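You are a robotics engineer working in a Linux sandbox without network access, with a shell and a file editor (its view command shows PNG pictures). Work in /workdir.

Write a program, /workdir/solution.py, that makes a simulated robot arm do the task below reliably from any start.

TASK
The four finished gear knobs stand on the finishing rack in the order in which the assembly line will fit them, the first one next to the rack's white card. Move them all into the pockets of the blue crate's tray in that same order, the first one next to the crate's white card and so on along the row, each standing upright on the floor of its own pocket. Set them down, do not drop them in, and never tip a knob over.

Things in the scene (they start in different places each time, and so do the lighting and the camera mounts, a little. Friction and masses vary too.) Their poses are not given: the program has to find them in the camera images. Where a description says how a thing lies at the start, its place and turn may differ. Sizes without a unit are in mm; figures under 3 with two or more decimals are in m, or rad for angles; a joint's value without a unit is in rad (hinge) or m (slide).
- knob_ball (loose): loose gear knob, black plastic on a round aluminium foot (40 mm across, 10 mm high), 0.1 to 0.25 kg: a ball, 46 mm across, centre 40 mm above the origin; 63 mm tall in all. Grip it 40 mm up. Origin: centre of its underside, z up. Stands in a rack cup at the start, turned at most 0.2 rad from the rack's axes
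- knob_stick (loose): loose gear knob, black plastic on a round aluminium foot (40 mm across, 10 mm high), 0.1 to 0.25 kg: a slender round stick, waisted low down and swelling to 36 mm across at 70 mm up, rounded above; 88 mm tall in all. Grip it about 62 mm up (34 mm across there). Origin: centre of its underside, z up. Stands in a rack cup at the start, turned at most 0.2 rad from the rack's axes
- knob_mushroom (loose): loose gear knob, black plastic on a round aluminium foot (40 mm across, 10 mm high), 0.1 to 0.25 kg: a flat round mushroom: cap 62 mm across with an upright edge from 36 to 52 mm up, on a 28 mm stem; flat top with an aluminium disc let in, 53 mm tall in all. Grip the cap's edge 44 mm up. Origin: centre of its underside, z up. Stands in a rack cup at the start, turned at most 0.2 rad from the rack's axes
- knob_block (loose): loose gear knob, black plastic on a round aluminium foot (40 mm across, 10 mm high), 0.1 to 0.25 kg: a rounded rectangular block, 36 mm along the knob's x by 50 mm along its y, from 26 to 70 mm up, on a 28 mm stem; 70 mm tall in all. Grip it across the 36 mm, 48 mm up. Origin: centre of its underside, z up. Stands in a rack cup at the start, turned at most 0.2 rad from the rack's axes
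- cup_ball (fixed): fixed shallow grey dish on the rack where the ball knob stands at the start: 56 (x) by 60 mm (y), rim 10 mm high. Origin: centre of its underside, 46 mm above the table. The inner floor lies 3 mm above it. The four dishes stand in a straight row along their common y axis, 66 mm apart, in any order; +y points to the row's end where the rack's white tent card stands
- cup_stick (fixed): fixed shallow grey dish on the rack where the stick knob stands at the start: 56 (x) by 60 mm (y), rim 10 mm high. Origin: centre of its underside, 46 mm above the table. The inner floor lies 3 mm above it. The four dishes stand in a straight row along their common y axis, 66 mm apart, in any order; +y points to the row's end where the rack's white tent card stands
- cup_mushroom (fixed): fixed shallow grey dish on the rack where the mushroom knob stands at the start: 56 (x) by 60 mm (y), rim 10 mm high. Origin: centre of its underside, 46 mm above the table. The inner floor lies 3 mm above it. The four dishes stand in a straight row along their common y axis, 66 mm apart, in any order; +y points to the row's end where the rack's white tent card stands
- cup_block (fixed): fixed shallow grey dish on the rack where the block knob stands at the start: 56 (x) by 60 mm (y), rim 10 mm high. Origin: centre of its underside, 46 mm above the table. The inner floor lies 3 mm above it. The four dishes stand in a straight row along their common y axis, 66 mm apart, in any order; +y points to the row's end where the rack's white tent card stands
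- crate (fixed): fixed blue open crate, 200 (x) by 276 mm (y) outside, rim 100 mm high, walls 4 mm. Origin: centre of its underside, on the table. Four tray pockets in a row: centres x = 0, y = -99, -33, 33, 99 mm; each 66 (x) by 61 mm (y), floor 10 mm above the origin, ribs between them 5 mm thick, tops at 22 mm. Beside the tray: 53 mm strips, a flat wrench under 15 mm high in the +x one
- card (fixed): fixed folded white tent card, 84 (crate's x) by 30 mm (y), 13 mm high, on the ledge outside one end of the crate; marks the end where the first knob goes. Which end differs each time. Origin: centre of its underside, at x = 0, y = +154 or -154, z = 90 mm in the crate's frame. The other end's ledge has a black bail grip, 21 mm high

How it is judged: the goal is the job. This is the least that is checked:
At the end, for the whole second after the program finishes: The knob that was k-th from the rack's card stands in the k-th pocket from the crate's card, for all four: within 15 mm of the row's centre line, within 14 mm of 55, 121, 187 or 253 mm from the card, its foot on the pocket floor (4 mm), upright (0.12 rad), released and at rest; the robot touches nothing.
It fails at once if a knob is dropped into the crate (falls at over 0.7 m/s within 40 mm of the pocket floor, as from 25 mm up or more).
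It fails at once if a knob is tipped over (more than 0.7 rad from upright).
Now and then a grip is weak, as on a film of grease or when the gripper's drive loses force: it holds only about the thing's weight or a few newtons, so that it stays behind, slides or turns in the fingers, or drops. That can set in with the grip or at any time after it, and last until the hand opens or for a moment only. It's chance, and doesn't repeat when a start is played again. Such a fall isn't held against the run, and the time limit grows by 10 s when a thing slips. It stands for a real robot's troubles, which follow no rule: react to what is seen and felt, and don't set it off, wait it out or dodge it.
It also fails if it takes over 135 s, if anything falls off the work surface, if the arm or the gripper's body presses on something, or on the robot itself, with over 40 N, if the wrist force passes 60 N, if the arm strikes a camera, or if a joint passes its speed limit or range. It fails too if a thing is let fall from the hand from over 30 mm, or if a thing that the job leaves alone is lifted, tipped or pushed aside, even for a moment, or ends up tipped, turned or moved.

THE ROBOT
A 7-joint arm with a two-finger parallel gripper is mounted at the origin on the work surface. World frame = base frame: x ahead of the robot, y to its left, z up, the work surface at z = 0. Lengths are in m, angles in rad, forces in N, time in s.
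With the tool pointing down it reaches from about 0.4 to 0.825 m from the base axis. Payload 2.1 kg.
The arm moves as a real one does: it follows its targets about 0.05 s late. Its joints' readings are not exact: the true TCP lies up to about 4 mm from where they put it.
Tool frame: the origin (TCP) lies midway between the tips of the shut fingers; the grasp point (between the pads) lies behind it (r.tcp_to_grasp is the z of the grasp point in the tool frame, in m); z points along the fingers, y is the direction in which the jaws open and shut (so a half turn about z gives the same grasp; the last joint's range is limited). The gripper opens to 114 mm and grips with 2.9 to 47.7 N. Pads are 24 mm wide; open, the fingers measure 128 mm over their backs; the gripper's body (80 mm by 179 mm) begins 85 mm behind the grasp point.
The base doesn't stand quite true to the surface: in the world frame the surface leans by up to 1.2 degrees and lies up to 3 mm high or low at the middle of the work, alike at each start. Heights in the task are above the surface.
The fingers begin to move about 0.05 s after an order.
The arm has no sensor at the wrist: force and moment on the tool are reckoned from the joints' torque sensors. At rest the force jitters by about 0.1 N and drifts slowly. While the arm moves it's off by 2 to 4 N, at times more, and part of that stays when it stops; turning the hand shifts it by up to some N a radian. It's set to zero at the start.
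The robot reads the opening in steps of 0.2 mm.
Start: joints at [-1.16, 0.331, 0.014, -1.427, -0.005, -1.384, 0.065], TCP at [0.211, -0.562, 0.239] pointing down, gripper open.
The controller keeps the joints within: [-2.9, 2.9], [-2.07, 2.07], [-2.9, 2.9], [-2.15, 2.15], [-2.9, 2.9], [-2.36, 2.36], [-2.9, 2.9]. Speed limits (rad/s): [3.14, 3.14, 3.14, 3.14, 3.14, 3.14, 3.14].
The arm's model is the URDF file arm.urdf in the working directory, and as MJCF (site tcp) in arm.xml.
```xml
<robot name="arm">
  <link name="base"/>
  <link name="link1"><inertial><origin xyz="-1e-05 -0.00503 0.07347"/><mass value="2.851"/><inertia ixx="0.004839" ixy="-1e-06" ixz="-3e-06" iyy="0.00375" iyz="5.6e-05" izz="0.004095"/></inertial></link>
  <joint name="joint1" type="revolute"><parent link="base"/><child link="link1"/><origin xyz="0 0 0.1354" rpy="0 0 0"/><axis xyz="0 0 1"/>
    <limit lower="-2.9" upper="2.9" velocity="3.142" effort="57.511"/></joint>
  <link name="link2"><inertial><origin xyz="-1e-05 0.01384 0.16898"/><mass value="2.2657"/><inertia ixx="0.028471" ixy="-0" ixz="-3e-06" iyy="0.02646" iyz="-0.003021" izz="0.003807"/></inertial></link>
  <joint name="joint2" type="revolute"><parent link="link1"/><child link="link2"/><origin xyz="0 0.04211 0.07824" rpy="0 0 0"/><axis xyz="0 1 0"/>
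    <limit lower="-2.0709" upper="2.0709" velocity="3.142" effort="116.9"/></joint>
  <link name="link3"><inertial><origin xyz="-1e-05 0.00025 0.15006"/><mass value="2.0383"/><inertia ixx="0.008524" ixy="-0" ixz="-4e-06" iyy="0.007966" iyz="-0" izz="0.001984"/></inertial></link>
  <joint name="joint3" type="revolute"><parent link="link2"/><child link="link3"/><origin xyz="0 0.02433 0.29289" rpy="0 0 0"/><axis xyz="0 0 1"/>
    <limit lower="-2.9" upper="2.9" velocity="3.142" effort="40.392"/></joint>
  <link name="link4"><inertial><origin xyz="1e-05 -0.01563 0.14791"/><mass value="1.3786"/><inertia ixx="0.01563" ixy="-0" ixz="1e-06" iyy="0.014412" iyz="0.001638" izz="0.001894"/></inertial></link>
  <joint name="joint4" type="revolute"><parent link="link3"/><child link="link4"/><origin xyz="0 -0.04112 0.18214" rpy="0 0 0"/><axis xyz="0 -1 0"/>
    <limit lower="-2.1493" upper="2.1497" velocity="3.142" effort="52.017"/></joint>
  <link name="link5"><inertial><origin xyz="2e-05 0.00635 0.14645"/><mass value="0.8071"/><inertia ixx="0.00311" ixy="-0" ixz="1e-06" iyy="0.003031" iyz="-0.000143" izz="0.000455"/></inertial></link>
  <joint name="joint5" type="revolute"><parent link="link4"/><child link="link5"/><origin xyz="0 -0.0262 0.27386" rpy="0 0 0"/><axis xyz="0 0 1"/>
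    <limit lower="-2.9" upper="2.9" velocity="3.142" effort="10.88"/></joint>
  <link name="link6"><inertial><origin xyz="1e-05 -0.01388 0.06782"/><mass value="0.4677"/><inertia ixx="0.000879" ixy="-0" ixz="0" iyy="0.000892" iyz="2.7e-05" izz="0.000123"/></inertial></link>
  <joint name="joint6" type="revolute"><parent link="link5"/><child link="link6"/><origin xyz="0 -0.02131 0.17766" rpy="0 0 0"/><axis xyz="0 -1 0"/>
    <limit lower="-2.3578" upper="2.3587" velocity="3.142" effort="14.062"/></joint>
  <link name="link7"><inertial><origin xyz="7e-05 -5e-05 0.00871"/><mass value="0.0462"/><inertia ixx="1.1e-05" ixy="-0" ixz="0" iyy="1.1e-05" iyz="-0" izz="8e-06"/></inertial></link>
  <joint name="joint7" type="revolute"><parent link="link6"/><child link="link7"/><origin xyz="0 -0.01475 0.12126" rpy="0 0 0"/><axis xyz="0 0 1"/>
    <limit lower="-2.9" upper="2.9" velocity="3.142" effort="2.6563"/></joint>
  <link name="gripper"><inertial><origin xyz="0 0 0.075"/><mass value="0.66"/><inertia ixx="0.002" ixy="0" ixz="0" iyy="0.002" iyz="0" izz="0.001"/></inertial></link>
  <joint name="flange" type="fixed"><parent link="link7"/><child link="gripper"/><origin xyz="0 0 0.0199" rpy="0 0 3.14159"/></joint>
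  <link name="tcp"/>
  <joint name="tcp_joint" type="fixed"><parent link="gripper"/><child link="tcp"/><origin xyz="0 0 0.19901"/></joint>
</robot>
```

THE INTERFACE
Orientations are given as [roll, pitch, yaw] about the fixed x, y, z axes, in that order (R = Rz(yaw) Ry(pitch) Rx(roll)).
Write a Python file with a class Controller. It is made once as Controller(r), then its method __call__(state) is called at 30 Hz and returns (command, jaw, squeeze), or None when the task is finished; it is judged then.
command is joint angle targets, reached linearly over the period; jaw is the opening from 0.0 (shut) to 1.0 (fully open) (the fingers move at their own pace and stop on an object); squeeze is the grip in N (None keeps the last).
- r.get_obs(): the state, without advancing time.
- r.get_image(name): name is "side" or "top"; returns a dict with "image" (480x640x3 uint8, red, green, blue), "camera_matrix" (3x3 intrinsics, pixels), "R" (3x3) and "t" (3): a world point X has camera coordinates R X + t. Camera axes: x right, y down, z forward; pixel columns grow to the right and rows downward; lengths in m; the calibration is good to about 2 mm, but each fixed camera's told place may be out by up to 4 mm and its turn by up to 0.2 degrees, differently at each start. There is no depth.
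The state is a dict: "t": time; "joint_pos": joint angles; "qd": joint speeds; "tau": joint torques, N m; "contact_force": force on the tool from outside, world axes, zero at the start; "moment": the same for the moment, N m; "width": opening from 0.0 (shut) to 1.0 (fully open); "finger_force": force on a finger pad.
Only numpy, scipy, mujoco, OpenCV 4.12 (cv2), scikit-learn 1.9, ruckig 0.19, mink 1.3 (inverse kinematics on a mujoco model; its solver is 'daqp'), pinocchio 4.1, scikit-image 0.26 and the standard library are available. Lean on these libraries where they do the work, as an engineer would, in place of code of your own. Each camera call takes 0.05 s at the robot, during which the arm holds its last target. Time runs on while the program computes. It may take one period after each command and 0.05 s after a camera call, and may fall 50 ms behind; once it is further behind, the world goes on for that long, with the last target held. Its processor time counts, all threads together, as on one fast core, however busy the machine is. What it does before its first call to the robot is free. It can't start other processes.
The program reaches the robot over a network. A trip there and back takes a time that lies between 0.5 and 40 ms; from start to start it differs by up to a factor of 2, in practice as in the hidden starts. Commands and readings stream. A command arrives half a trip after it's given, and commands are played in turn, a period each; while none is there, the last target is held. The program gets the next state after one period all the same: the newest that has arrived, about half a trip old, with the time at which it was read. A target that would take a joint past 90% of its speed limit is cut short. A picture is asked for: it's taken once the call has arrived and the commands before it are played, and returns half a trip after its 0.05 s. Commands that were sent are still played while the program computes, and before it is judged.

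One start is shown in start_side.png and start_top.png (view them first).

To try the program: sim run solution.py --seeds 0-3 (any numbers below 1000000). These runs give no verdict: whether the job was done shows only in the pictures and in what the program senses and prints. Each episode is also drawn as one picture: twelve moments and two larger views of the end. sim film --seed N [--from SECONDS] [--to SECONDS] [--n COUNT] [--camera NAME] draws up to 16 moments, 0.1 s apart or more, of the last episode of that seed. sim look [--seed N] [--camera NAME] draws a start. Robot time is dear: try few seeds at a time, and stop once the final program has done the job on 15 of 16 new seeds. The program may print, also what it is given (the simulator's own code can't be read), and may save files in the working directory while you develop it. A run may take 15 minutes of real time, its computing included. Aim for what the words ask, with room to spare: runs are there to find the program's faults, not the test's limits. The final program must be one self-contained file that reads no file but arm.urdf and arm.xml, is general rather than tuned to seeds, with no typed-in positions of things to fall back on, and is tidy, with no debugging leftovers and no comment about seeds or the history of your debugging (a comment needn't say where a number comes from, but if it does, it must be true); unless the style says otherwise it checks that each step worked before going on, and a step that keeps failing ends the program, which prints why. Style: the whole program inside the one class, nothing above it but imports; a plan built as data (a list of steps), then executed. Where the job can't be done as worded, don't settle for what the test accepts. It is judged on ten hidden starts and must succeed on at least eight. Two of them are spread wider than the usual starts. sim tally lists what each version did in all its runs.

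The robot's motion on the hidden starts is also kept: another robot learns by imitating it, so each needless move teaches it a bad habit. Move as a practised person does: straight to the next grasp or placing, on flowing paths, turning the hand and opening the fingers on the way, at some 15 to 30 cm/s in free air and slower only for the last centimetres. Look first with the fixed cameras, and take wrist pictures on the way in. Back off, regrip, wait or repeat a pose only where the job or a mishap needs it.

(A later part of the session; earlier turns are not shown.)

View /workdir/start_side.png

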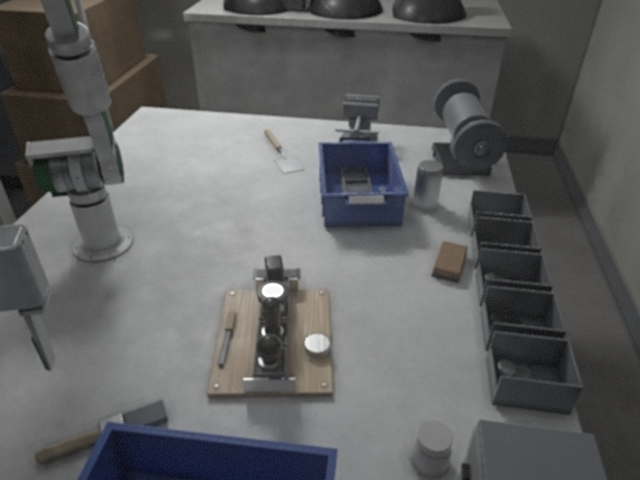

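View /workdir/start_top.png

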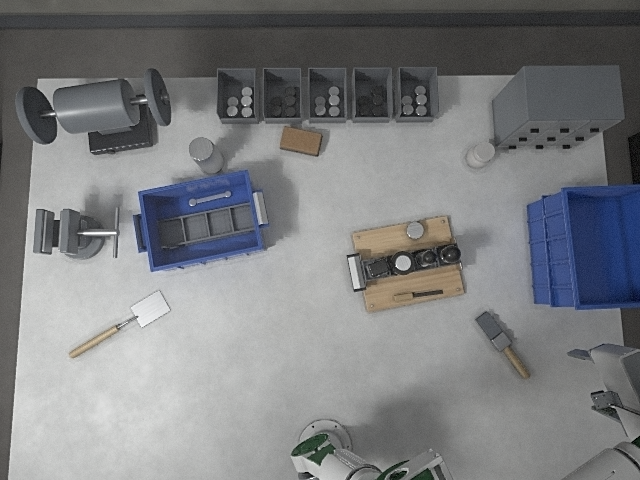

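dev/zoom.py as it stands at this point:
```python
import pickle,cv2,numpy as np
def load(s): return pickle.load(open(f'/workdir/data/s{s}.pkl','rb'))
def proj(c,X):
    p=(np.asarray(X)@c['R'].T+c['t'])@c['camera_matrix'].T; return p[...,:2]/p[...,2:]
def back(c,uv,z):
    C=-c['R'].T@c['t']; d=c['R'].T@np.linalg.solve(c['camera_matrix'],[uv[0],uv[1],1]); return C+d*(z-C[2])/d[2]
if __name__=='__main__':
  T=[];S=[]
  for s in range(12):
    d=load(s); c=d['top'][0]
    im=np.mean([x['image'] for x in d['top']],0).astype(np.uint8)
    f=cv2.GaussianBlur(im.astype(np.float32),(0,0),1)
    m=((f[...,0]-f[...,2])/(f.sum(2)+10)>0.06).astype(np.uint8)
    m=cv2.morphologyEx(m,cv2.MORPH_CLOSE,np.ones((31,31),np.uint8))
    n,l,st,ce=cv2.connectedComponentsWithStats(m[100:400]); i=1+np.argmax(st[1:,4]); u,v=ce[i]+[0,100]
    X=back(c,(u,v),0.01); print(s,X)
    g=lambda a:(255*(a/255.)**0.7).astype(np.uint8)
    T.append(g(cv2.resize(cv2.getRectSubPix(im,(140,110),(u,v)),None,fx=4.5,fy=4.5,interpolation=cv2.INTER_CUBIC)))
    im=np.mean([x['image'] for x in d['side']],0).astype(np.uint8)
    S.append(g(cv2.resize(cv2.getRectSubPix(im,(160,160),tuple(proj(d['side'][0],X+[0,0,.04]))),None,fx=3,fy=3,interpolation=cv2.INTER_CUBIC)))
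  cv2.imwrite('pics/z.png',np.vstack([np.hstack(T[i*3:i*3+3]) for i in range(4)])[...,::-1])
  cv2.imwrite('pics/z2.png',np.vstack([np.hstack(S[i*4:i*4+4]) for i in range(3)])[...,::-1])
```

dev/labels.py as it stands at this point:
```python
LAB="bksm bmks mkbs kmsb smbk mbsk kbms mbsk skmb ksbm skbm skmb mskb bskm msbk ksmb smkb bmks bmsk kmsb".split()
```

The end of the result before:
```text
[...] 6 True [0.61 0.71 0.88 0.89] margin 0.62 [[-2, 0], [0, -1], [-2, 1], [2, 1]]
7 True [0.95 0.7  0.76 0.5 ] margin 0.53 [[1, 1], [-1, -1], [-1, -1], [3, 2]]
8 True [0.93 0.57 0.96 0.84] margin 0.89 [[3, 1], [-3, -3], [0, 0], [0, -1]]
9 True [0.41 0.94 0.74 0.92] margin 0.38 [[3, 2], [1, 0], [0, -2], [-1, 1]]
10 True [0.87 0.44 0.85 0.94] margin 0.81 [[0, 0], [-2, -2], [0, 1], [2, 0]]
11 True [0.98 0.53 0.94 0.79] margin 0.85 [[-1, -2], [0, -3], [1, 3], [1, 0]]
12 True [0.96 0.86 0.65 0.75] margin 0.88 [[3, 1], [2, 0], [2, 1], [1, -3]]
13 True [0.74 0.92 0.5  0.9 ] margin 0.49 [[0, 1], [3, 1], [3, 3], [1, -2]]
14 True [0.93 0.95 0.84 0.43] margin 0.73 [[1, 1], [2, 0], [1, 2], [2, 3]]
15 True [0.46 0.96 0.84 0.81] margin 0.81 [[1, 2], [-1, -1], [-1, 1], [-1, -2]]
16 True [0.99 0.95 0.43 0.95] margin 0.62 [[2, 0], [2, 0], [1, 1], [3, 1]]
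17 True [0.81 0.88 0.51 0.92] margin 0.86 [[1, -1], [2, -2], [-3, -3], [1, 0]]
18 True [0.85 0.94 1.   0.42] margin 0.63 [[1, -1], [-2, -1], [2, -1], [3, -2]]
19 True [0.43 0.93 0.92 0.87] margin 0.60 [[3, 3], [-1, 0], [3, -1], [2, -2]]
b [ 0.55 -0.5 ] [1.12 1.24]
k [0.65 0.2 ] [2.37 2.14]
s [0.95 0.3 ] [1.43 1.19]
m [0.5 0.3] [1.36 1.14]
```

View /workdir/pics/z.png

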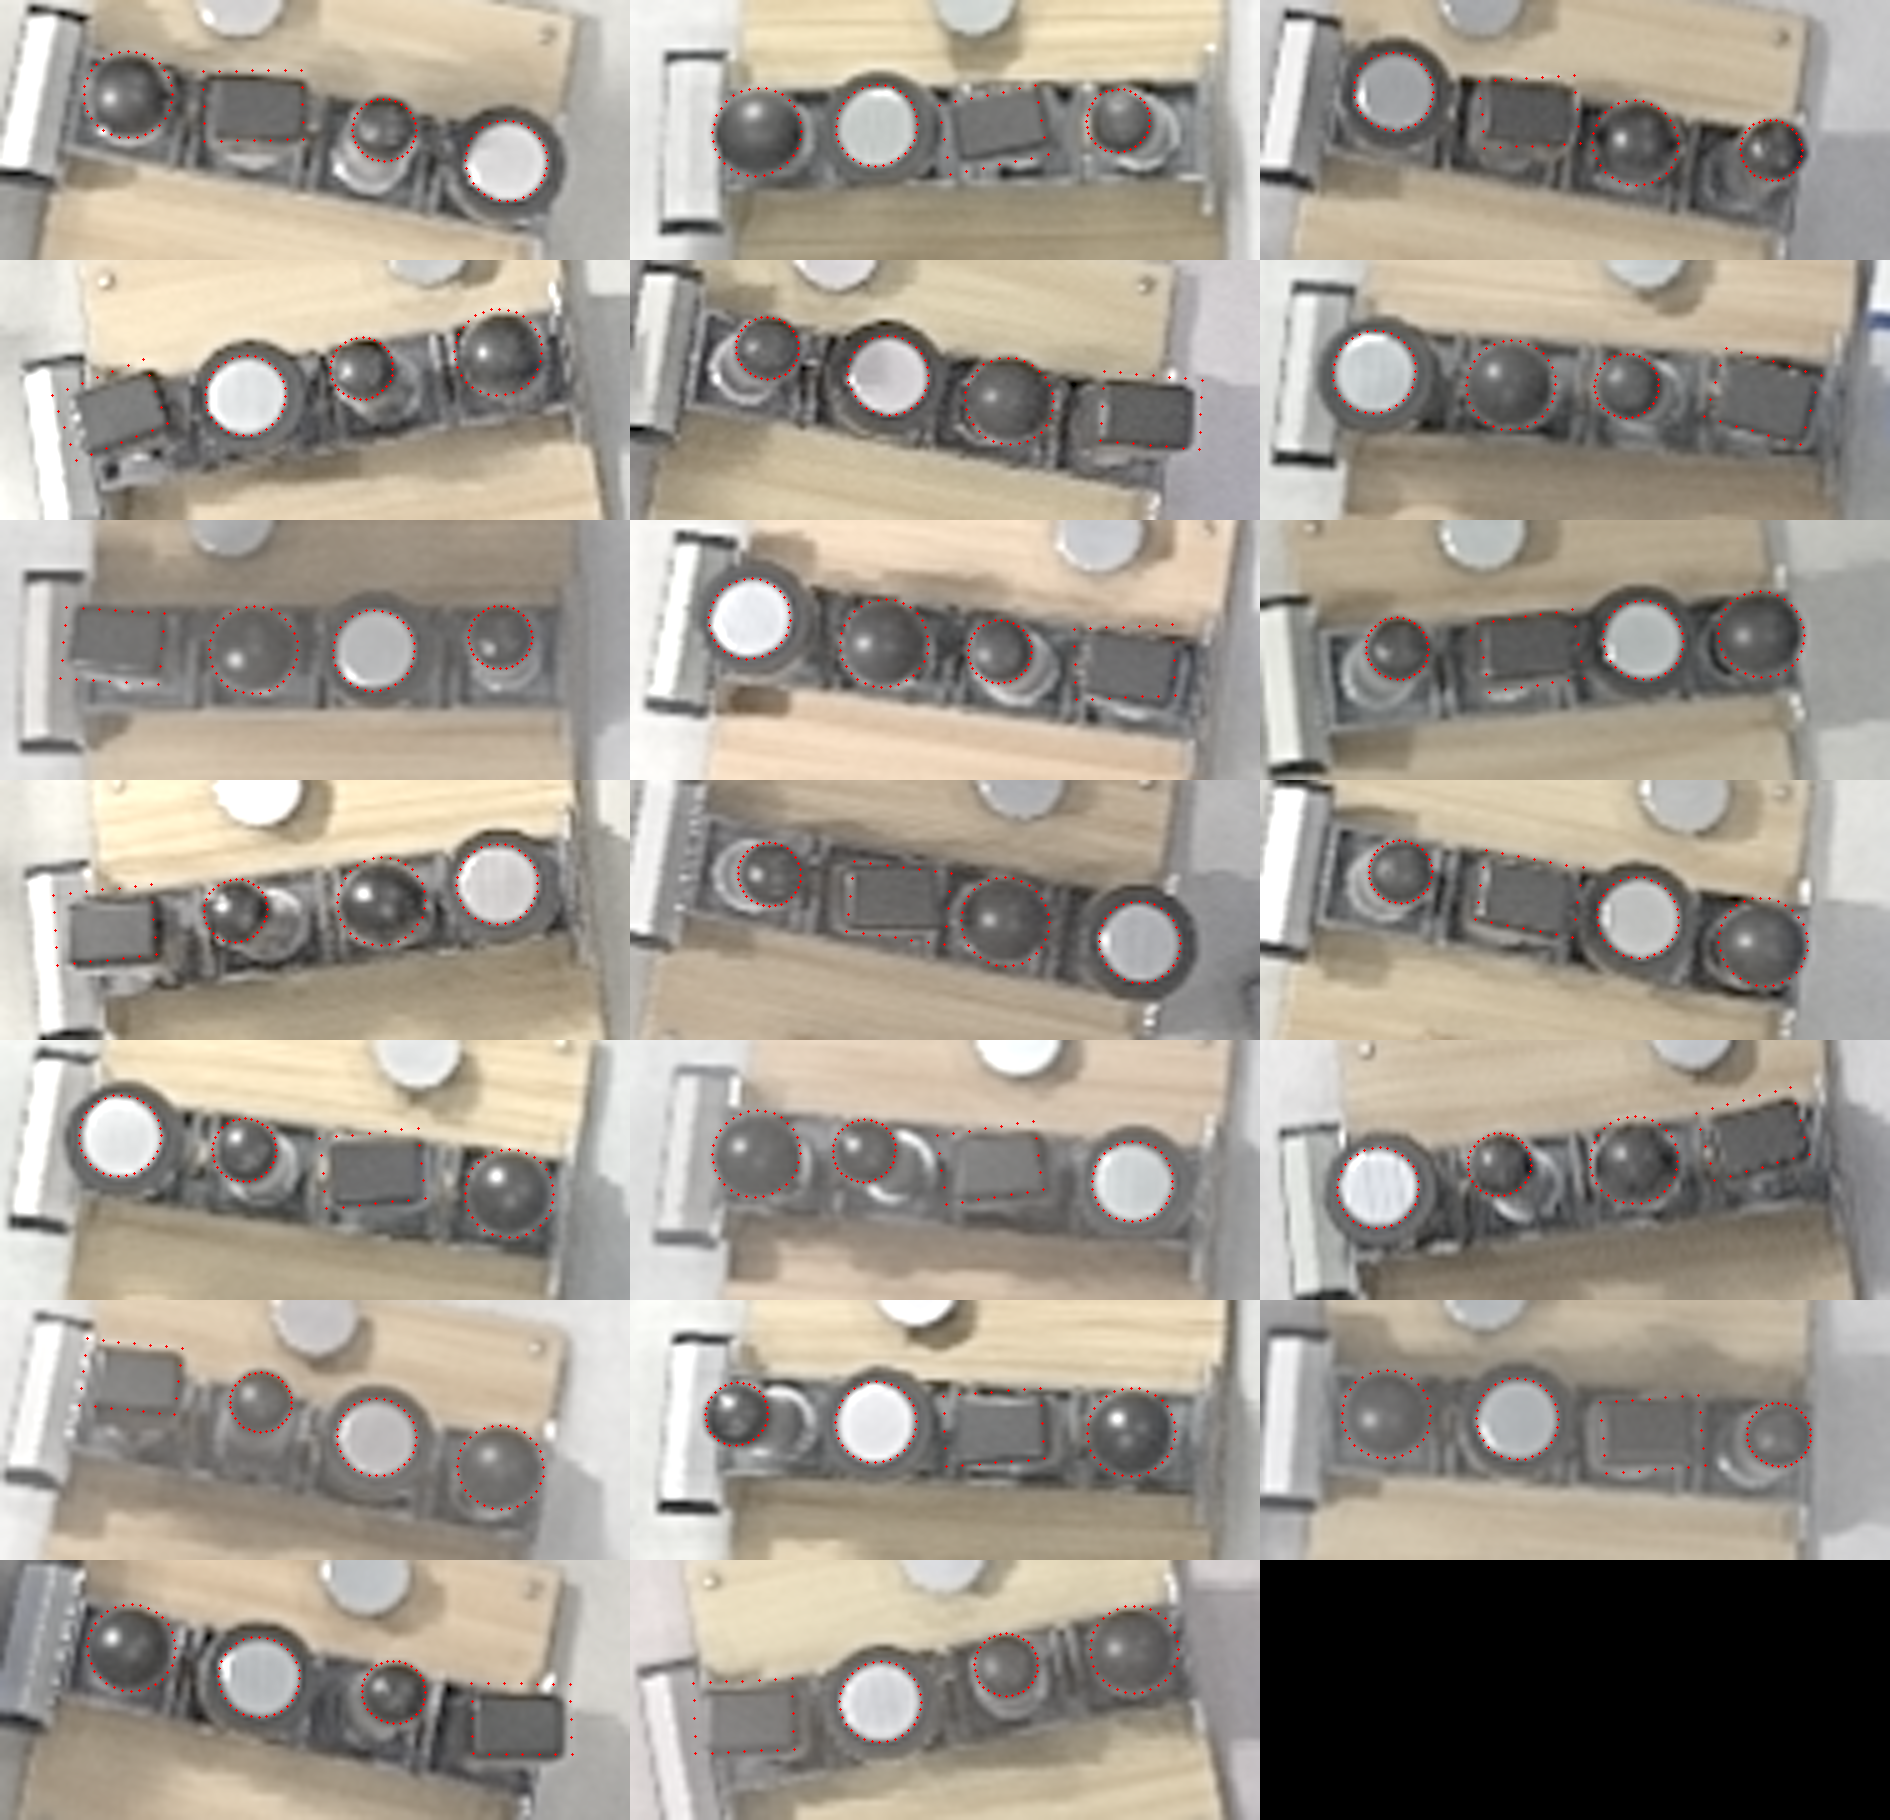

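```bash
cd /workdir; cat > dev/reach.py <<'E'
import mujoco,mink,numpy as np,time
np.set_printoptions(linewidth=200,suppress=True,precision=3)
m=mujoco.MjModel.from_xml_path('arm.xml'); c=mink.Configuration(m)
q0=np.array([-1.16, 0.331, 0.014, -1.427, -0.005, -1.384, 0.065])
T=mink.FrameTask('tcp','site',1,.3,lm_damping=1e-3); Pt=mink.PostureTask(m,[0,0,.02,0,.02,0,0]); Pt.set_target(q0*0)
for r in(.34,.37,.4,.43,.7,.78,.82):
  for z in(.04,.1,.2,.27):
    q=q0.copy(); q[0]=0; q[6]=1.5; c.update(q)
    R=np.array([[0,-1,0],[-1,0,0],[0,0,-1.]]); T.set_target(mink.SE3.from_rotation_and_translation(mink.SO3.from_matrix(R),np.array([r,0,z])))
    t=time.time()
    for i in range(40): c.integrate_inplace(mink.solve_ik(c,[T,Pt],1.,'daqp',damping=1e-6),1.)
    e=T.compute_error(c); print(r,z,c.q,np.linalg.norm(e[:3]).round(4),np.linalg.norm(e[3:]).round(4),round((time.time()-t)/40,5))
E
python3 dev/reach.py
```

```text
0.34 0.04 [ 0.903  0.26  -0.849 -2.149  0.262 -0.864  1.464] 0.0082 0.0285 0.00042
0.34 0.1 [ 0.63  -0.002 -0.501 -2.149  0.003 -1.008  1.698] 0.0043 0.0144 0.0004
0.34 0.2 [ 0.109 -0.194 -0.    -2.079  0.    -1.256  1.68 ] 0.0 0.0 0.00038
0.34 0.27 [ 0.109 -0.231 -0.    -1.948  0.    -1.424  1.68 ] 0.0 0.0 0.00037
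0.37 0.04 [ 0.561  0.187 -0.49  -2.149  0.121 -0.843  1.567] 0.0037 0.0131 0.00037
0.37 0.1 [ 0.232  0.003 -0.132 -2.149  0.001 -0.992  1.671] 0.0009 0.0031 0.00038
0.37 0.2 [ 0.1   -0.126 -0.    -2.023  0.    -1.244  1.671] 0.0 0.0 0.00036
0.37 0.27 [ 0.1   -0.164 -0.    -1.895  0.    -1.41   1.671] 0.0 0.0 0.00036
0.4 0.04 [ 0.21   0.16  -0.127 -2.149  0.028 -0.837  1.637] 0.0009 0.003 0.00038
0.4 0.1 [ 0.092  0.044  0.    -2.108  0.    -0.989  1.663] 0.0 0.0 0.00037
0.4 0.2 [ 0.092 -0.06  -0.    -1.964  0.    -1.238  1.663] 0.0 0.0 0.00037
0.4 0.27 [ 0.092 -0.099 -0.    -1.839  0.    -1.401  1.663] 0.0 0.0 0.00037
0.43 0.04 [ 0.086  0.192 -0.    -2.105 -0.    -0.845  1.657] 0.0 0.0 0.00037
0.43 0.1 [ 0.086  0.105 -0.    -2.042 -0.    -0.995  1.657] 0.0 0.0 0.00037
0.43 0.2 [ 0.086  0.004  0.    -1.902  0.    -1.236  1.657] 0.0 0.0 0.00036
0.43 0.27 [ 0.086 -0.034 -0.    -1.779  0.    -1.397  1.657] 0.0 0.0 0.00036
0.7 0.04 [ 0.053  0.674 -0.    -1.367 -0.    -1.101  1.624] 0.0 0.0 0.00037
0.7 0.1 [ 0.053  0.622 -0.    -1.31  -0.    -1.209  1.624] 0.0 0.0 0.00037
0.7 0.2 [ 0.053  0.564 -0.    -1.174 -0.    -1.404  1.624] 0.0 0.0 0.00038
0.7 0.27 [ 0.053  0.548 -0.    -1.042 -0.    -1.551  1.624] 0.0 0.0 0.00036
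0.78 0.04 [ 0.047  0.839  0.    -1.072  0.    -1.23   1.618] 0.0 0.0 0.00037
0.78 0.1 [ 0.047  0.798  0.    -1.008  0.    -1.336  1.618] 0.0 0.0 0.00038
0.78 0.2 [ 0.047  0.762  0.    -0.847  0.    -1.533  1.618] 0.0 0.0 0.00036
0.78 0.27 [ 0.047  0.771  0.    -0.676  0.    -1.695  1.618] 0.0 0.0 0.00037
0.82 0.04 [ 0.045  0.936  0.    -0.892  0.    -1.313  1.616] 0.0 0.0 0.00036
0.82 0.1 [ 0.045  0.902  0.    -0.819  0.    -1.42   1.616] 0.0 0.0 0.00035
0.82 0.2 [ 0.045  0.888 -0.    -0.624 -0.    -1.63   1.616] 0.0 0.0 0.00037
0.82 0.27 [ 0.045  0.936 -0.    -0.378 -0.    -1.828  1.616] 0.0 0.0 0.00038
```

```bash
cd /workdir; cat > solution.py <<'E'
import itertools
from types import SimpleNamespace

import cv2
import mink
import mujoco
import numpy as np
from scipy.ndimage import gaussian_filter1d, map_coordinates
from scipy.optimize import least_squares
from scipy.spatial.transform import Rotation


class Controller:
    """Moves the four gear knobs from the rack into the crate's tray, keeping their order.

    All geometry is in the surface frame: the base frame, leant to lie on the work surface.
    A flat pose is (x, y, yaw). A hand pose is (x, y, z, yaw) of the grasp point, fingers
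    down, with yaw the direction in which the jaws open.
    """

    class Failure(Exception):
        """Something that ends the job."""

    DT = 1 / 30

    # The cell: how the surface lies in the base frame, and the joints' reading errors.
    SURFACE_LEAN = (0.0058, -0.0200, 0.0)
    SURFACE_POINT = (0.55, 0.0, 0.002)
    JOINT_OFFSET = np.array([0.0019, -0.0004, 0.0036, -0.0045, 0.0053, 0.0037, 0.0025])

    # Knobs: grip height, width there, overall height, half length along the row.
    SHAPES = {
        "ball": (0.040, 0.046, 0.063, 0.023),
        "stick": (0.062, 0.035, 0.088, 0.020),
        "mushroom": (0.044, 0.062, 0.053, 0.031),
        "block": (0.048, 0.036, 0.070, 0.025),
    }
    ROW = (0.099, 0.033, -0.033, -0.099)
    CUP_FLOOR = 0.049
    POCKET_FLOOR = 0.010
    CRATE_TOP = 0.111
    # The crate's lip and the rack's wooden board: half sizes, lower and upper face.
    LIP = (0.106, 0.144, 0.095, 0.100)
    BOARD = (0.110, 0.1345, 0.0, 0.010)

    STROKE = 0.114
    JAW_MARGIN = 0.026
    GRIP = 25.0
    SPEED = 0.28
    ACCEL = 0.9
    CREEP = 0.02
    CLEARANCE = 0.012
    INNER_REACH = 0.38

    def __init__(self, r):
        self.r = r
        self.surface_R = Rotation.from_rotvec(self.SURFACE_LEAN).as_matrix()
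        self.surface_t = self.SURFACE_POINT - self.surface_R @ [*self.SURFACE_POINT[:2], 0]
        model = mujoco.MjModel.from_xml_path("arm.xml")
        model.jnt_range[:] *= 0.985
        self.arm = mink.Configuration(model)
        self.limits = [mink.ConfigurationLimit(model)]
        self.tcp_task = mink.FrameTask("tcp", "site", 1.0, 0.3, lm_damping=1e-3)
        self.elbow_task = mink.PostureTask(model, [0, 0, 0.005, 0, 0.005, 0, 0])
        self.elbow_task.set_target(np.zeros(7))
        self.state = None
        self.hand = None
        self.jaw = 1.0
        self.job = self.run()

    def __call__(self, state):
        self.state = state
        try:
            return next(self.job, None)
        except self.Failure as why:
            print(f"Stopped: {why}")
            return None

    # ------------------------------------------------------------------ the plan

    def run(self):
        self.arm.update(self.state["joint_pos"] - self.JOINT_OFFSET)
        self.hand = self.hand_pose()
        self.survey()
        plan = [(step, knob) for knob in self.knobs for step in ("reach", "grip", "carry", "release")]
        plan.append(("withdraw", None))
        for step, knob in plan:
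            self.step = (step, knob and knob.kind)
            yield from getattr(self, step)(knob)

    def reach(self, knob):
        goal = np.array([*knob.foot[:2], knob.foot[2] + knob.grip_z, self.nearest_yaw(knob.yaw)])
        path = self.arch(goal, self.skyline() + self.CLEARANCE - self.r.tcp_to_grasp)
        jaw0, jaw1 = self.jaw, (knob.width + self.JAW_MARGIN) / self.STROKE
        for pose, progress in self.timed(path, slow=0.015):
            self.jaw = np.interp(progress, [0.3, 0.7], [jaw0, jaw1])
            yield self.command(pose)

    def grip(self, knob):
        self.jaw = 0.0
        for _ in range(25):
            yield self.command(self.hand)
        print(knob.kind, self.state["width"] * self.STROKE, self.state["finger_force"])

    def carry(self, knob):
        goal = np.array([*knob.pocket[:2], knob.pocket[2] + knob.grip_z + 0.005, self.nearest_yaw(self.crate[2])])
        knob.foot = knob.pocket
        path = self.arch(goal, self.skyline() + self.CLEARANCE + knob.grip_z)
        for pose, _ in self.timed(path, slow=0.01, end_speed=self.CREEP):
            yield self.command(pose)
        base = self.state["contact_force"][2]
        for _ in range(20):
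            yield self.command(self.hand - [0, 0, self.CREEP * self.DT, 0])
            if self.state["contact_force"][2] - base > 4:
                break
        print("down at", self.hand[2] - knob.grip_z)

    def release(self, knob):
        self.jaw = (knob.width + self.JAW_MARGIN) / self.STROKE
        for _ in range(15):
            yield self.command(self.hand)

    def withdraw(self, _):
        for pose, _ in self.timed(np.linspace(self.hand, [*self.hand[:2], 0.16, self.hand[3]], 50)):
            yield self.command(pose)

    # ------------------------------------------------------------------ motion

    def hand_pose(self):
        """The hand pose of the arm model's present joints."""
        tcp = self.arm.get_transform_frame_to_world("tcp", "site")
        axes = self.surface_R.T @ tcp.rotation().as_matrix()
        point = self.surface_R.T @ (tcp.translation() - self.surface_t) + axes[:, 2] * self.r.tcp_to_grasp
        return np.array([*point, np.arctan2(axes[1, 1], axes[0, 1])])

    def command(self, pose):
        """The robot command that brings the hand to a pose."""
        self.hand = np.array(pose)
        c, s = np.cos(pose[3]), np.sin(pose[3])
        axes = self.surface_R @ np.array([[-s, c, 0], [c, s, 0], [0, 0, -1]])
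        tcp = self.surface_R @ pose[:3] + self.surface_t - axes[:, 2] * self.r.tcp_to_grasp
        self.tcp_task.set_target(mink.SE3.from_rotation_and_translation(mink.SO3.from_matrix(axes), tcp))
        for _ in range(3):
            step = mink.solve_ik(self.arm, [self.tcp_task, self.elbow_task], 1.0, "daqp", 1e-6, limits=self.limits)
            self.arm.integrate_inplace(step, 1.0)
        return self.arm.q + self.JOINT_OFFSET, float(self.jaw), self.GRIP

    def nearest_yaw(self, yaw):
        return self.hand[3] + (yaw - self.hand[3] + np.pi / 2) % np.pi - np.pi / 2

    def skyline(self):
        return max(self.CRATE_TOP, *(knob.foot[2] + knob.height for knob in self.knobs))

    def arch(self, goal, height):
        """Hand poses that rise to a safe height, arch over to the goal and come straight down."""
        start = self.hand
        span = np.linalg.norm(goal[:2] - start[:2])
        bulge = min(0.06, 0.4 * span)
        top = max(start[2], height)
        u = np.linspace(0, 1, 200)
        across = u * u * (3 - 2 * u)
        over = start + across[:, None] * (goal - start)
        lift = max(top, height + bulge)
        over[:, 2] = (1 - u) ** 3 * top + 3 * u * (1 - u) * ((1 - u) * lift + u * (height + bulge)) + u ** 3 * height
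        radius = np.linalg.norm(over[:, :2], axis=1)
        over[:, :2] *= (1 + max(0, self.INNER_REACH - radius.min()) * np.sin(np.pi * across) / radius)[:, None]
        return np.vstack([np.linspace(start, over[0], 40)[:-1], over, np.linspace(over[-1], goal, 40)[1:]])

    def timed(self, path, slow=0.0, end_speed=0.0):
        """One (pose, share of the path done) per period, within the speed and acceleration limits."""
        length = np.r_[0, np.cumsum(np.linalg.norm(np.diff(path, axis=0) * [1, 1, 1, 0.15], axis=1))]
        s, ds = np.linspace(0, length[-1], max(8, int(length[-1] / 0.002)), retstep=True)
        path = np.column_stack([np.interp(s, length, column) for column in path.T])
        bend = np.linalg.norm(np.gradient(np.gradient(path[:, :3], ds, axis=0), ds, axis=0), axis=1)
        speed = np.minimum(self.SPEED, np.sqrt(1.5 * self.ACCEL / (gaussian_filter1d(bend, 3) + 1e-6)))
        speed[s > s[-1] - slow] = np.minimum(speed[s > s[-1] - slow], 0.08)
        speed[0], speed[-1] = 0.0, end_speed
        speed = np.sqrt(np.min(speed ** 2 + 2 * self.ACCEL * np.abs(s[:, None] - s), axis=1))
        t = np.r_[0, np.cumsum(2 * ds / (speed[1:] + speed[:-1]))]
        ticks = np.arange(-2, np.ceil(t[-1] / self.DT) + (1 if end_speed else 3)) * self.DT
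        done = gaussian_filter1d(np.interp(ticks, t, s), 1.2, mode="nearest")
        done[-1] = s[-1]
        poses = np.column_stack([np.interp(done, s, column) for column in path.T])
        return zip(poses, done / s[-1])

    # ------------------------------------------------------------------ camera geometry

    def look(self, name, frames=1):
        """A camera's picture, as brightness and as red minus blue, with its pose in the surface frame."""
        shots = [self.r.get_image(name) for _ in range(frames)]
        image = np.mean([shot["image"] for shot in shots], axis=0, dtype=np.float32)
        R, t = shots[0]["R"], shots[0]["t"]
        return SimpleNamespace(K=shots[0]["camera_matrix"], R=R @ self.surface_R, t=R @ self.surface_t + t,
                               grey=image.mean(axis=2), warm=image[..., 0] - image[..., 2])

    @staticmethod
    def project(view, points):
        p = (points @ view.R.T + view.t) @ view.K.T
        return p[..., :2] / p[..., 2:]

    @staticmethod
    def sample(image, pixels):
        return map_coordinates(image, [pixels[..., 1], pixels[..., 0]], order=1, mode="nearest")

    @staticmethod
    def place(pose, points):
        """Points of a thing's own frame, with the thing at a flat pose."""
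        c, s = np.cos(pose[2]), np.sin(pose[2])
        return np.asarray(points) @ np.array([[c, s, 0], [-s, c, 0], [0, 0, 1]]) + [pose[0], pose[1], 0]

    @staticmethod
    def grid(xs, ys, z):
        return np.stack(np.meshgrid(xs, ys, [z], indexing="ij"), axis=-1).reshape(-1, 3)

    @staticmethod
    def corrected(view, error):
        """The view with its camera shifted and turned a little."""
        turn = Rotation.from_rotvec(error[3:]).as_matrix()
        return SimpleNamespace(**{**vars(view), "R": turn @ view.R, "t": turn @ view.t + error[:3]})

    # ------------------------------------------------------------------ finding things

    def survey(self):
        """Finds the crate, the rack, their cards and the knobs, and gives each knob its pocket."""
        views = [self.look("top", 2), self.look("side")]
        crate = self.find_slab(views[0], "crate", self.LIP, -0.5)
        rack = self.find_slab(views[0], "rack", self.BOARD, 0.2)
        crate, rack, self.views = self.fit_outlines(views, crate, rack)
        top = self.views[0]
        self.crate = self.face_card(top, "crate", crate, 0.156, 0.098)
        self.rack = self.face_card(top, "rack", rack, 0.150, 0.060)
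        self.knobs = self.identify_knobs(top)
        for knob, y in zip(self.knobs, self.ROW):
            knob.pocket = self.place(self.crate, [0, y, self.POCKET_FLOOR])
        print("Order from the card:", ", ".join(knob.kind for knob in self.knobs))

    def find_slab(self, view, name, slab, tint):
        """Rough flat pose of a blue (tint < 0) or wooden rectangle with a grey band down its middle."""
        cell, half = 0.005, 42
        xs, ys = np.arange(0.05, 1.1, cell), np.arange(-0.75, 0.75, cell)
        colour = cv2.GaussianBlur(view.warm / (view.grey + 10), (0, 0), 1)
        colour = self.sample(colour - np.median(colour), self.project(view, self.grid(xs, ys, slab[3])))
        mask = np.clip(colour / tint, 0, 1).reshape(len(xs), len(ys)).astype(np.float32)
        window = np.arange(-half, half + 1) * cell
        cells = self.grid(window, window, 0).reshape(len(window), len(window), 3)
        matches = []
        for yaw in np.radians(np.arange(-90, 90, 4)):
            x, y, _ = np.abs(self.place((0, 0, -yaw), cells)).transpose(2, 0, 1)
            inside = (x < slab[0]) & (y < slab[1]) & (x > 0.033)
            around = (x < slab[0] + 0.025) & (y < slab[1] + 0.025) & ~inside
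            template = np.float32(inside / inside.sum() - around / around.sum())
            _, score, _, (j, i) = cv2.minMaxLoc(cv2.matchTemplate(mask, template, cv2.TM_CCORR))
            matches.append((score, xs[i + half], ys[j + half], yaw))
        score, *pose = max(matches)
        if score < 0.3:
            raise self.Failure(f"the {name} is not to be seen")
        return np.array(pose)

    def outline(self, view, pose, slab):
        """Points on a slab's outline as a camera sees it, in the slab's frame, and their outward normals."""
        eye = self.place((0, 0, -pose[2]), -view.R.T @ view.t - [pose[0], pose[1], 0])
        points, normals = [], []
        for axis, side in itertools.product((0, 1), (-1, 1)):
            faces_camera = side * eye[axis] > slab[axis]
            # Seen from low down, a near edge has no table right behind it.
            if faces_camera and eye[2] < 3 * abs(eye[axis]) and (axis == 1 or slab[2] > 0):
                continue
            for along in np.linspace(-0.9, 0.9, 19) * slab[1 - axis]:
                if axis == 0 or abs(along) > 0.06:
                    xy = (side * slab[0], along) if axis == 0 else (along, side * slab[1])
                    points.append([*xy, slab[2] if faces_camera else slab[3]])
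                    normals.append(side * np.eye(3)[axis])
        return np.array(points), np.array(normals)

    def find_edges(self, view, image, pose, slab, reach):
        """Outline points, the pixels near them where the image falls off most, and the normals there."""
        points, normals = self.outline(view, pose, slab)
        pixels = self.project(view, self.place(pose, points))
        along = self.project(view, self.place(pose, points + 0.01 * np.cross([0, 0, 1], normals))) - pixels
        along /= np.linalg.norm(along, axis=1, keepdims=True)
        out = along[:, ::-1] * [-1, 1]
        steps = np.arange(-reach, reach + 0.01, 0.125)
        rays = pixels[:, None] + steps[:, None] * out[:, None]
        profile = np.mean([self.sample(image, rays + k * along[:, None]) for k in (-1, 0, 1)], axis=0)
        fall = -gaussian_filter1d(profile, 6, axis=1, order=1)
        best = fall.argmax(axis=1)
        found = (best > 0) & (best < len(steps) - 1) & (fall.max(axis=1) > 0.3)
        return points[found], rays[np.arange(len(best)), best][found], out[found]

    def fit_outlines(self, views, crate, rack):
        """Fits the crate's and the rack's poses, and both cameras' small errors, to the outlines."""
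        spread = np.tile([0.002] * 3 + [0.0015] * 3, 2)

        def unpack(x):
            return x[:3], x[3:6], [self.corrected(v, e) for v, e in zip(views, x[6:].reshape(2, 6))]

        def misfit(x):
            *poses, cameras = unpack(x)
            gaps = [np.sum((self.project(cameras[c], self.place(poses[p], points)) - pixels) * out, axis=1)
                    for c, p, points, pixels, out in edges]
            return np.r_[0.5 * np.concatenate(gaps), 0.3 * x[6:] / spread]

        x = np.r_[crate, rack, np.zeros(12)]
        for reach in (6, 3):
            *poses, cameras = unpack(x)
            edges = [(c, p, *self.find_edges(camera, sign * camera.warm, poses[p], slab, reach))
                     for c, camera in enumerate(cameras)
                     for p, (slab, sign) in enumerate(((self.LIP, -1), (self.BOARD, 1)))]
            x = least_squares(misfit, x, x_scale=0.002, loss="soft_l1", f_scale=0.3, max_nfev=10).x
        if min(len(edge[2]) for edge in edges[:2]) < 25 or np.median(np.abs(misfit(x))) > 0.4:
            raise self.Failure("the outlines of the crate and the rack do not fit the pictures")
        return unpack(x)

    def face_card(self, view, name, pose, y, z):
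        """The pose turned so that +y points to the white card, a light bar between two dark ends."""
        light = np.log(view.grey + 10)
        poses = [pose, pose + [0, 0, np.pi]]
        scores = []
        for candidate in poses:
            bar = self.grid(np.arange(-0.056, 0.0561, 0.002), y + np.linspace(-0.004, 0.004, 3), z)
            profile = self.sample(light, self.project(view, self.place(candidate, bar))).reshape(-1, 3).mean(axis=1)
            scores.append(np.percentile(profile[11:-11], 20) - max(profile[:9].min(), profile[-9:].min()))
        self.card_scores = getattr(self, "card_scores", []) + scores
        if max(scores) < 0.2 or abs(scores[0] - scores[1]) < 0.15:
            raise self.Failure(f"cannot tell at which end of the {name} the card stands")
        return poses[int(np.argmax(scores))]

    def match_knob(self, view, light, kind, foot, yaw, search=0.003):
        """How well an upright knob of a kind fits the top view near a place: (score, foot, yaw)."""
        shifts = np.arange(-search, search + 1e-6, 0.001)
        feet = foot + self.grid(shifts, shifts, 0)

        def shade(points):
            return self.sample(light, self.project(view, feet[:, None] + points))

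        if kind == "block":
            face = shade(self.place((0, 0, yaw), self.grid(np.linspace(-0.01, 0.01, 5), np.linspace(-0.016, 0.016, 7), 0.07)))
            level = np.median(face, axis=1, keepdims=True)
            flatness = 1 - np.tanh(np.abs(face - level) / 0.05).mean(axis=1)

            def unlike_face(x, y, turn):
                border = np.vstack([self.grid([-x, x], np.linspace(-0.019, 0.019, 11), 0.07),
                                    self.grid(np.linspace(-0.011, 0.011, 7), [-y, y], 0.07)])
                return np.tanh(np.abs(shade(self.place((0, 0, turn), border)) - level) / 0.12).mean(axis=1)

            turns = yaw + np.linspace(-0.24, 0.24, 17)
            edge = np.array([unlike_face(0.017, 0.024, a) - unlike_face(0.013, 0.020, a) for a in turns])
            turn, best = np.unravel_index(edge.argmax(), edge.shape)
            return flatness[best], feet[best], turns[turn]

        # Height of the rings, contrast, and pairs of radii of a lighter and a darker ring.
        z, contrast, pairs = {"ball": (0.040, 0.1, [(0.010, 0.017), (0.0235, 0.018)]),
                              "stick": (0.074, 0.1, [(0.006, 0.012), (0.0175, 0.0125)]),
                              "mushroom": (0.053, 0.6, [(0.017, 0.023)])}[kind]
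        angles = np.linspace(0, 2 * np.pi, 32, endpoint=False)
        ring = np.column_stack([np.cos(angles), np.sin(angles), np.zeros(32)])
        scores = np.mean([np.tanh((shade(ring * a + [0, 0, z]) - shade(ring * b + [0, 0, z])) / contrast)
                          for a, b in pairs], axis=(0, 2))
        return scores.max(), feet[scores.argmax()], yaw

    def identify_knobs(self, view):
        """The knobs on the rack, from the card on."""
        light = np.log(view.grey + 10)
        cups = self.place(self.rack, [[0, y, self.CUP_FLOOR] for y in self.ROW])
        matches = [{kind: self.match_knob(view, light, kind, cup, self.rack[2]) for kind in self.SHAPES} for cup in cups]
        order = max(itertools.permutations(self.SHAPES), key=lambda kinds: sum(m[k][0] for m, k in zip(matches, kinds)))
        knobs = []
        for kind, match, cup in zip(order, matches, cups):
            score, foot, yaw = match[kind]
            grip_z, width, height, half_length = self.SHAPES[kind]
            knobs.append(SimpleNamespace(kind=kind, foot=(foot + cup) / 2, yaw=yaw, grip_z=grip_z, width=width,
                                         height=height, half_length=half_length))
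        self.matches = matches
        return knobs
E
cat > dev/offline.py <<'E'
import sys,time,os; sys.path.insert(0,'/workdir')
from zoom import *
from labels import LAB
from solution import Controller
np.set_printoptions(linewidth=200,suppress=True,precision=3)
class R:
    tcp_to_grasp=-.0115
    def __init__(s,d): s.d=d; s.i=0
    def get_image(s,n): s.i+=1; return s.d[n][s.i%len(s.d[n])]
if __name__=='__main__':
  rows=[];OF={}
  for s in range(20):
    d=load(s); c=Controller(R(d)); t=time.process_time()
    sys.stdout=open(os.devnull,'w'); c.survey(); sys.stdout=sys.__stdout__
    lab=''.join(dict(ball='b',stick='s',mushroom='m',block='k')[k.kind] for k in c.knobs)
    print(s,lab==LAB[s],c.crate,c.rack,np.array(c.card_scores),np.array([m[k.kind][0] for m,k in zip(c.matches,c.knobs)]),round(time.process_time()-t,2))
    v=c.views[0]; m=c.project(v,np.r_[c.rack[:2],.09]); im=np.mean([x['image'] for x in d['top']],0).astype(np.float32)
    o=cv2.resize(cv2.getRectSubPix(im,(126,52),tuple(m)),None,fx=5,fy=5,interpolation=cv2.INTER_CUBIC); o=(255*np.clip(o/200,0,1)**.7).astype(np.uint8)
    for k,mm in zip(c.knobs,c.matches):
        OF.setdefault(k.kind,[]).append((mm[k.kind][1]-k.foot)[:2]*2e3)
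        if k.kind=='block':
            X=c.place([0,0,k.yaw],[[x*.015,y*.022,.07] for x in np.linspace(-1,1,5) for y in np.linspace(-1,1,7) if max(abs(x),abs(y))==1])
            for u in (c.project(v,mm['block'][1]+X)-m)*5+[314.5,129.5]: cv2.circle(o,tuple(u.round().astype(int)),1,(255,0,0),-1)
    rows.append(o)
  for k in OF: print(k,np.mean(OF[k],0),np.std(OF[k],0))
  rows.append(o*0)
  cv2.imwrite('pics/z.png',np.vstack([np.hstack(rows[i*3:i*3+3]) for i in range(7)])[...,::-1])
E
OMP_NUM_THREADS=1 python3 dev/offline.py
```

View /workdir/pics/z.png

```text
0 True [0.469 0.287 0.091] [ 0.615 -0.09  -0.196] [ 0.644  0.204  1.669 -0.016] [0.945 0.494 0.974 0.963] 0.32
1 True [ 0.445 -0.111  3.055] [0.463 0.285 0.   ] [-0.021  1.292  1.22  -0.289] [0.911 0.919 0.566 0.82 ] 0.35
2 True [0.489 0.184 2.965] [ 0.627 -0.203 -0.164] [ 0.048  1.156  1.485 -0.307] [0.925 0.445 0.728 0.966] 0.34
3 True [ 0.456 -0.129  3.182] [0.53  0.238 0.195] [ 0.154  1.244  1.287 -0.277] [0.566 0.947 0.854 0.712] 0.35
4 True [0.549 0.095 3.011] [ 0.534 -0.292 -0.167] [ 0.102  1.018  1.239 -0.254] [0.963 0.959 0.825 0.467] 0.35
5 True [ 0.508 -0.105 -0.182] [ 0.458  0.22  -0.085] [ 1.046  0.329  1.13  -0.011] [0.941 0.792 0.88  0.572] 0.27
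6 True [ 0.514 -0.246  3.049] [0.552 0.135 0.011] [-0.078  0.857  1.134 -0.187] [0.641 0.702 0.882 0.887] 0.32
7 True [ 0.557 -0.181  0.131] [ 0.51   0.198 -0.107] [ 0.894  0.111  1.241 -0.086] [0.955 0.717 0.748 0.657] 0.33
8 True [ 0.579  0.223 -0.05 ] [ 0.609 -0.253  0.113] [ 0.863  0.206  1.5   -0.231] [0.952 0.543 0.961 0.804] 0.3
9 True [ 0.549 -0.26   3.308] [0.484 0.255 0.109] [ 0.036  1.168  0.942 -0.237] [0.443 0.911 0.72  0.919] 0.35
10 True [0.611 0.166 0.049] [ 0.392 -0.282 -0.163] [ 0.685  0.041  1.074 -0.195] [0.896 0.513 0.835 0.935] 0.21
11 True [0.546 0.212 2.995] [ 0.462 -0.249 -0.186] [ 0.282  0.865  1.655 -0.347] [0.982 0.655 0.944 0.796] 0.19
12 True [ 0.42  -0.252 -0.155] [ 0.507  0.113 -0.126] [ 1.109  0.131  1.265 -0.479] [0.961 0.859 0.603 0.765] 0.2
13 True [ 0.636 -0.102 -0.195] [ 0.536  0.256 -0.095] [ 0.727  0.157  0.572 -0.247] [0.749 0.909 0.565 0.899] 0.21
14 True [ 0.585 -0.19   0.087] [0.557 0.194 0.148] [ 0.899  0.17   0.844 -0.505] [0.936 0.947 0.821 0.441] 0.21
15 True [0.434 0.224 3.08 ] [ 0.685 -0.102 -0.183] [-0.019  0.638  0.907 -0.349] [0.477 0.955 0.842 0.778] 0.31
16 True [ 0.558 -0.11   0.143] [ 0.449  0.251 -0.062] [ 0.894 -0.067  1.503 -0.23 ] [0.992 0.951 0.568 0.94 ] 0.37
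17 True [0.527 0.288 0.047] [ 0.527 -0.106 -0.053] [ 0.685 -0.087  1.184 -0.14 ] [0.81  0.881 0.571 0.901] 0.23
18 True [0.563 0.111 3.172] [ 0.524 -0.23  -0.196] [ 0.109  1.165  1.183 -0.287] [0.883 0.938 0.993 0.498] 0.2
19 True [ 0.426 -0.288  3.044] [0.51  0.072 0.199] [ 0.022  1.22   0.799 -0.395] [0.559 0.93  0.918 0.877] 0.2
ball [ 0.6 -0.3] [1.158 1.308]
block [0.35 0.4 ] [2.264 1.908]
stick [1.05 0.55] [1.396 1.117]
mushroom [0.2  0.25] [1.364 1.043]
```

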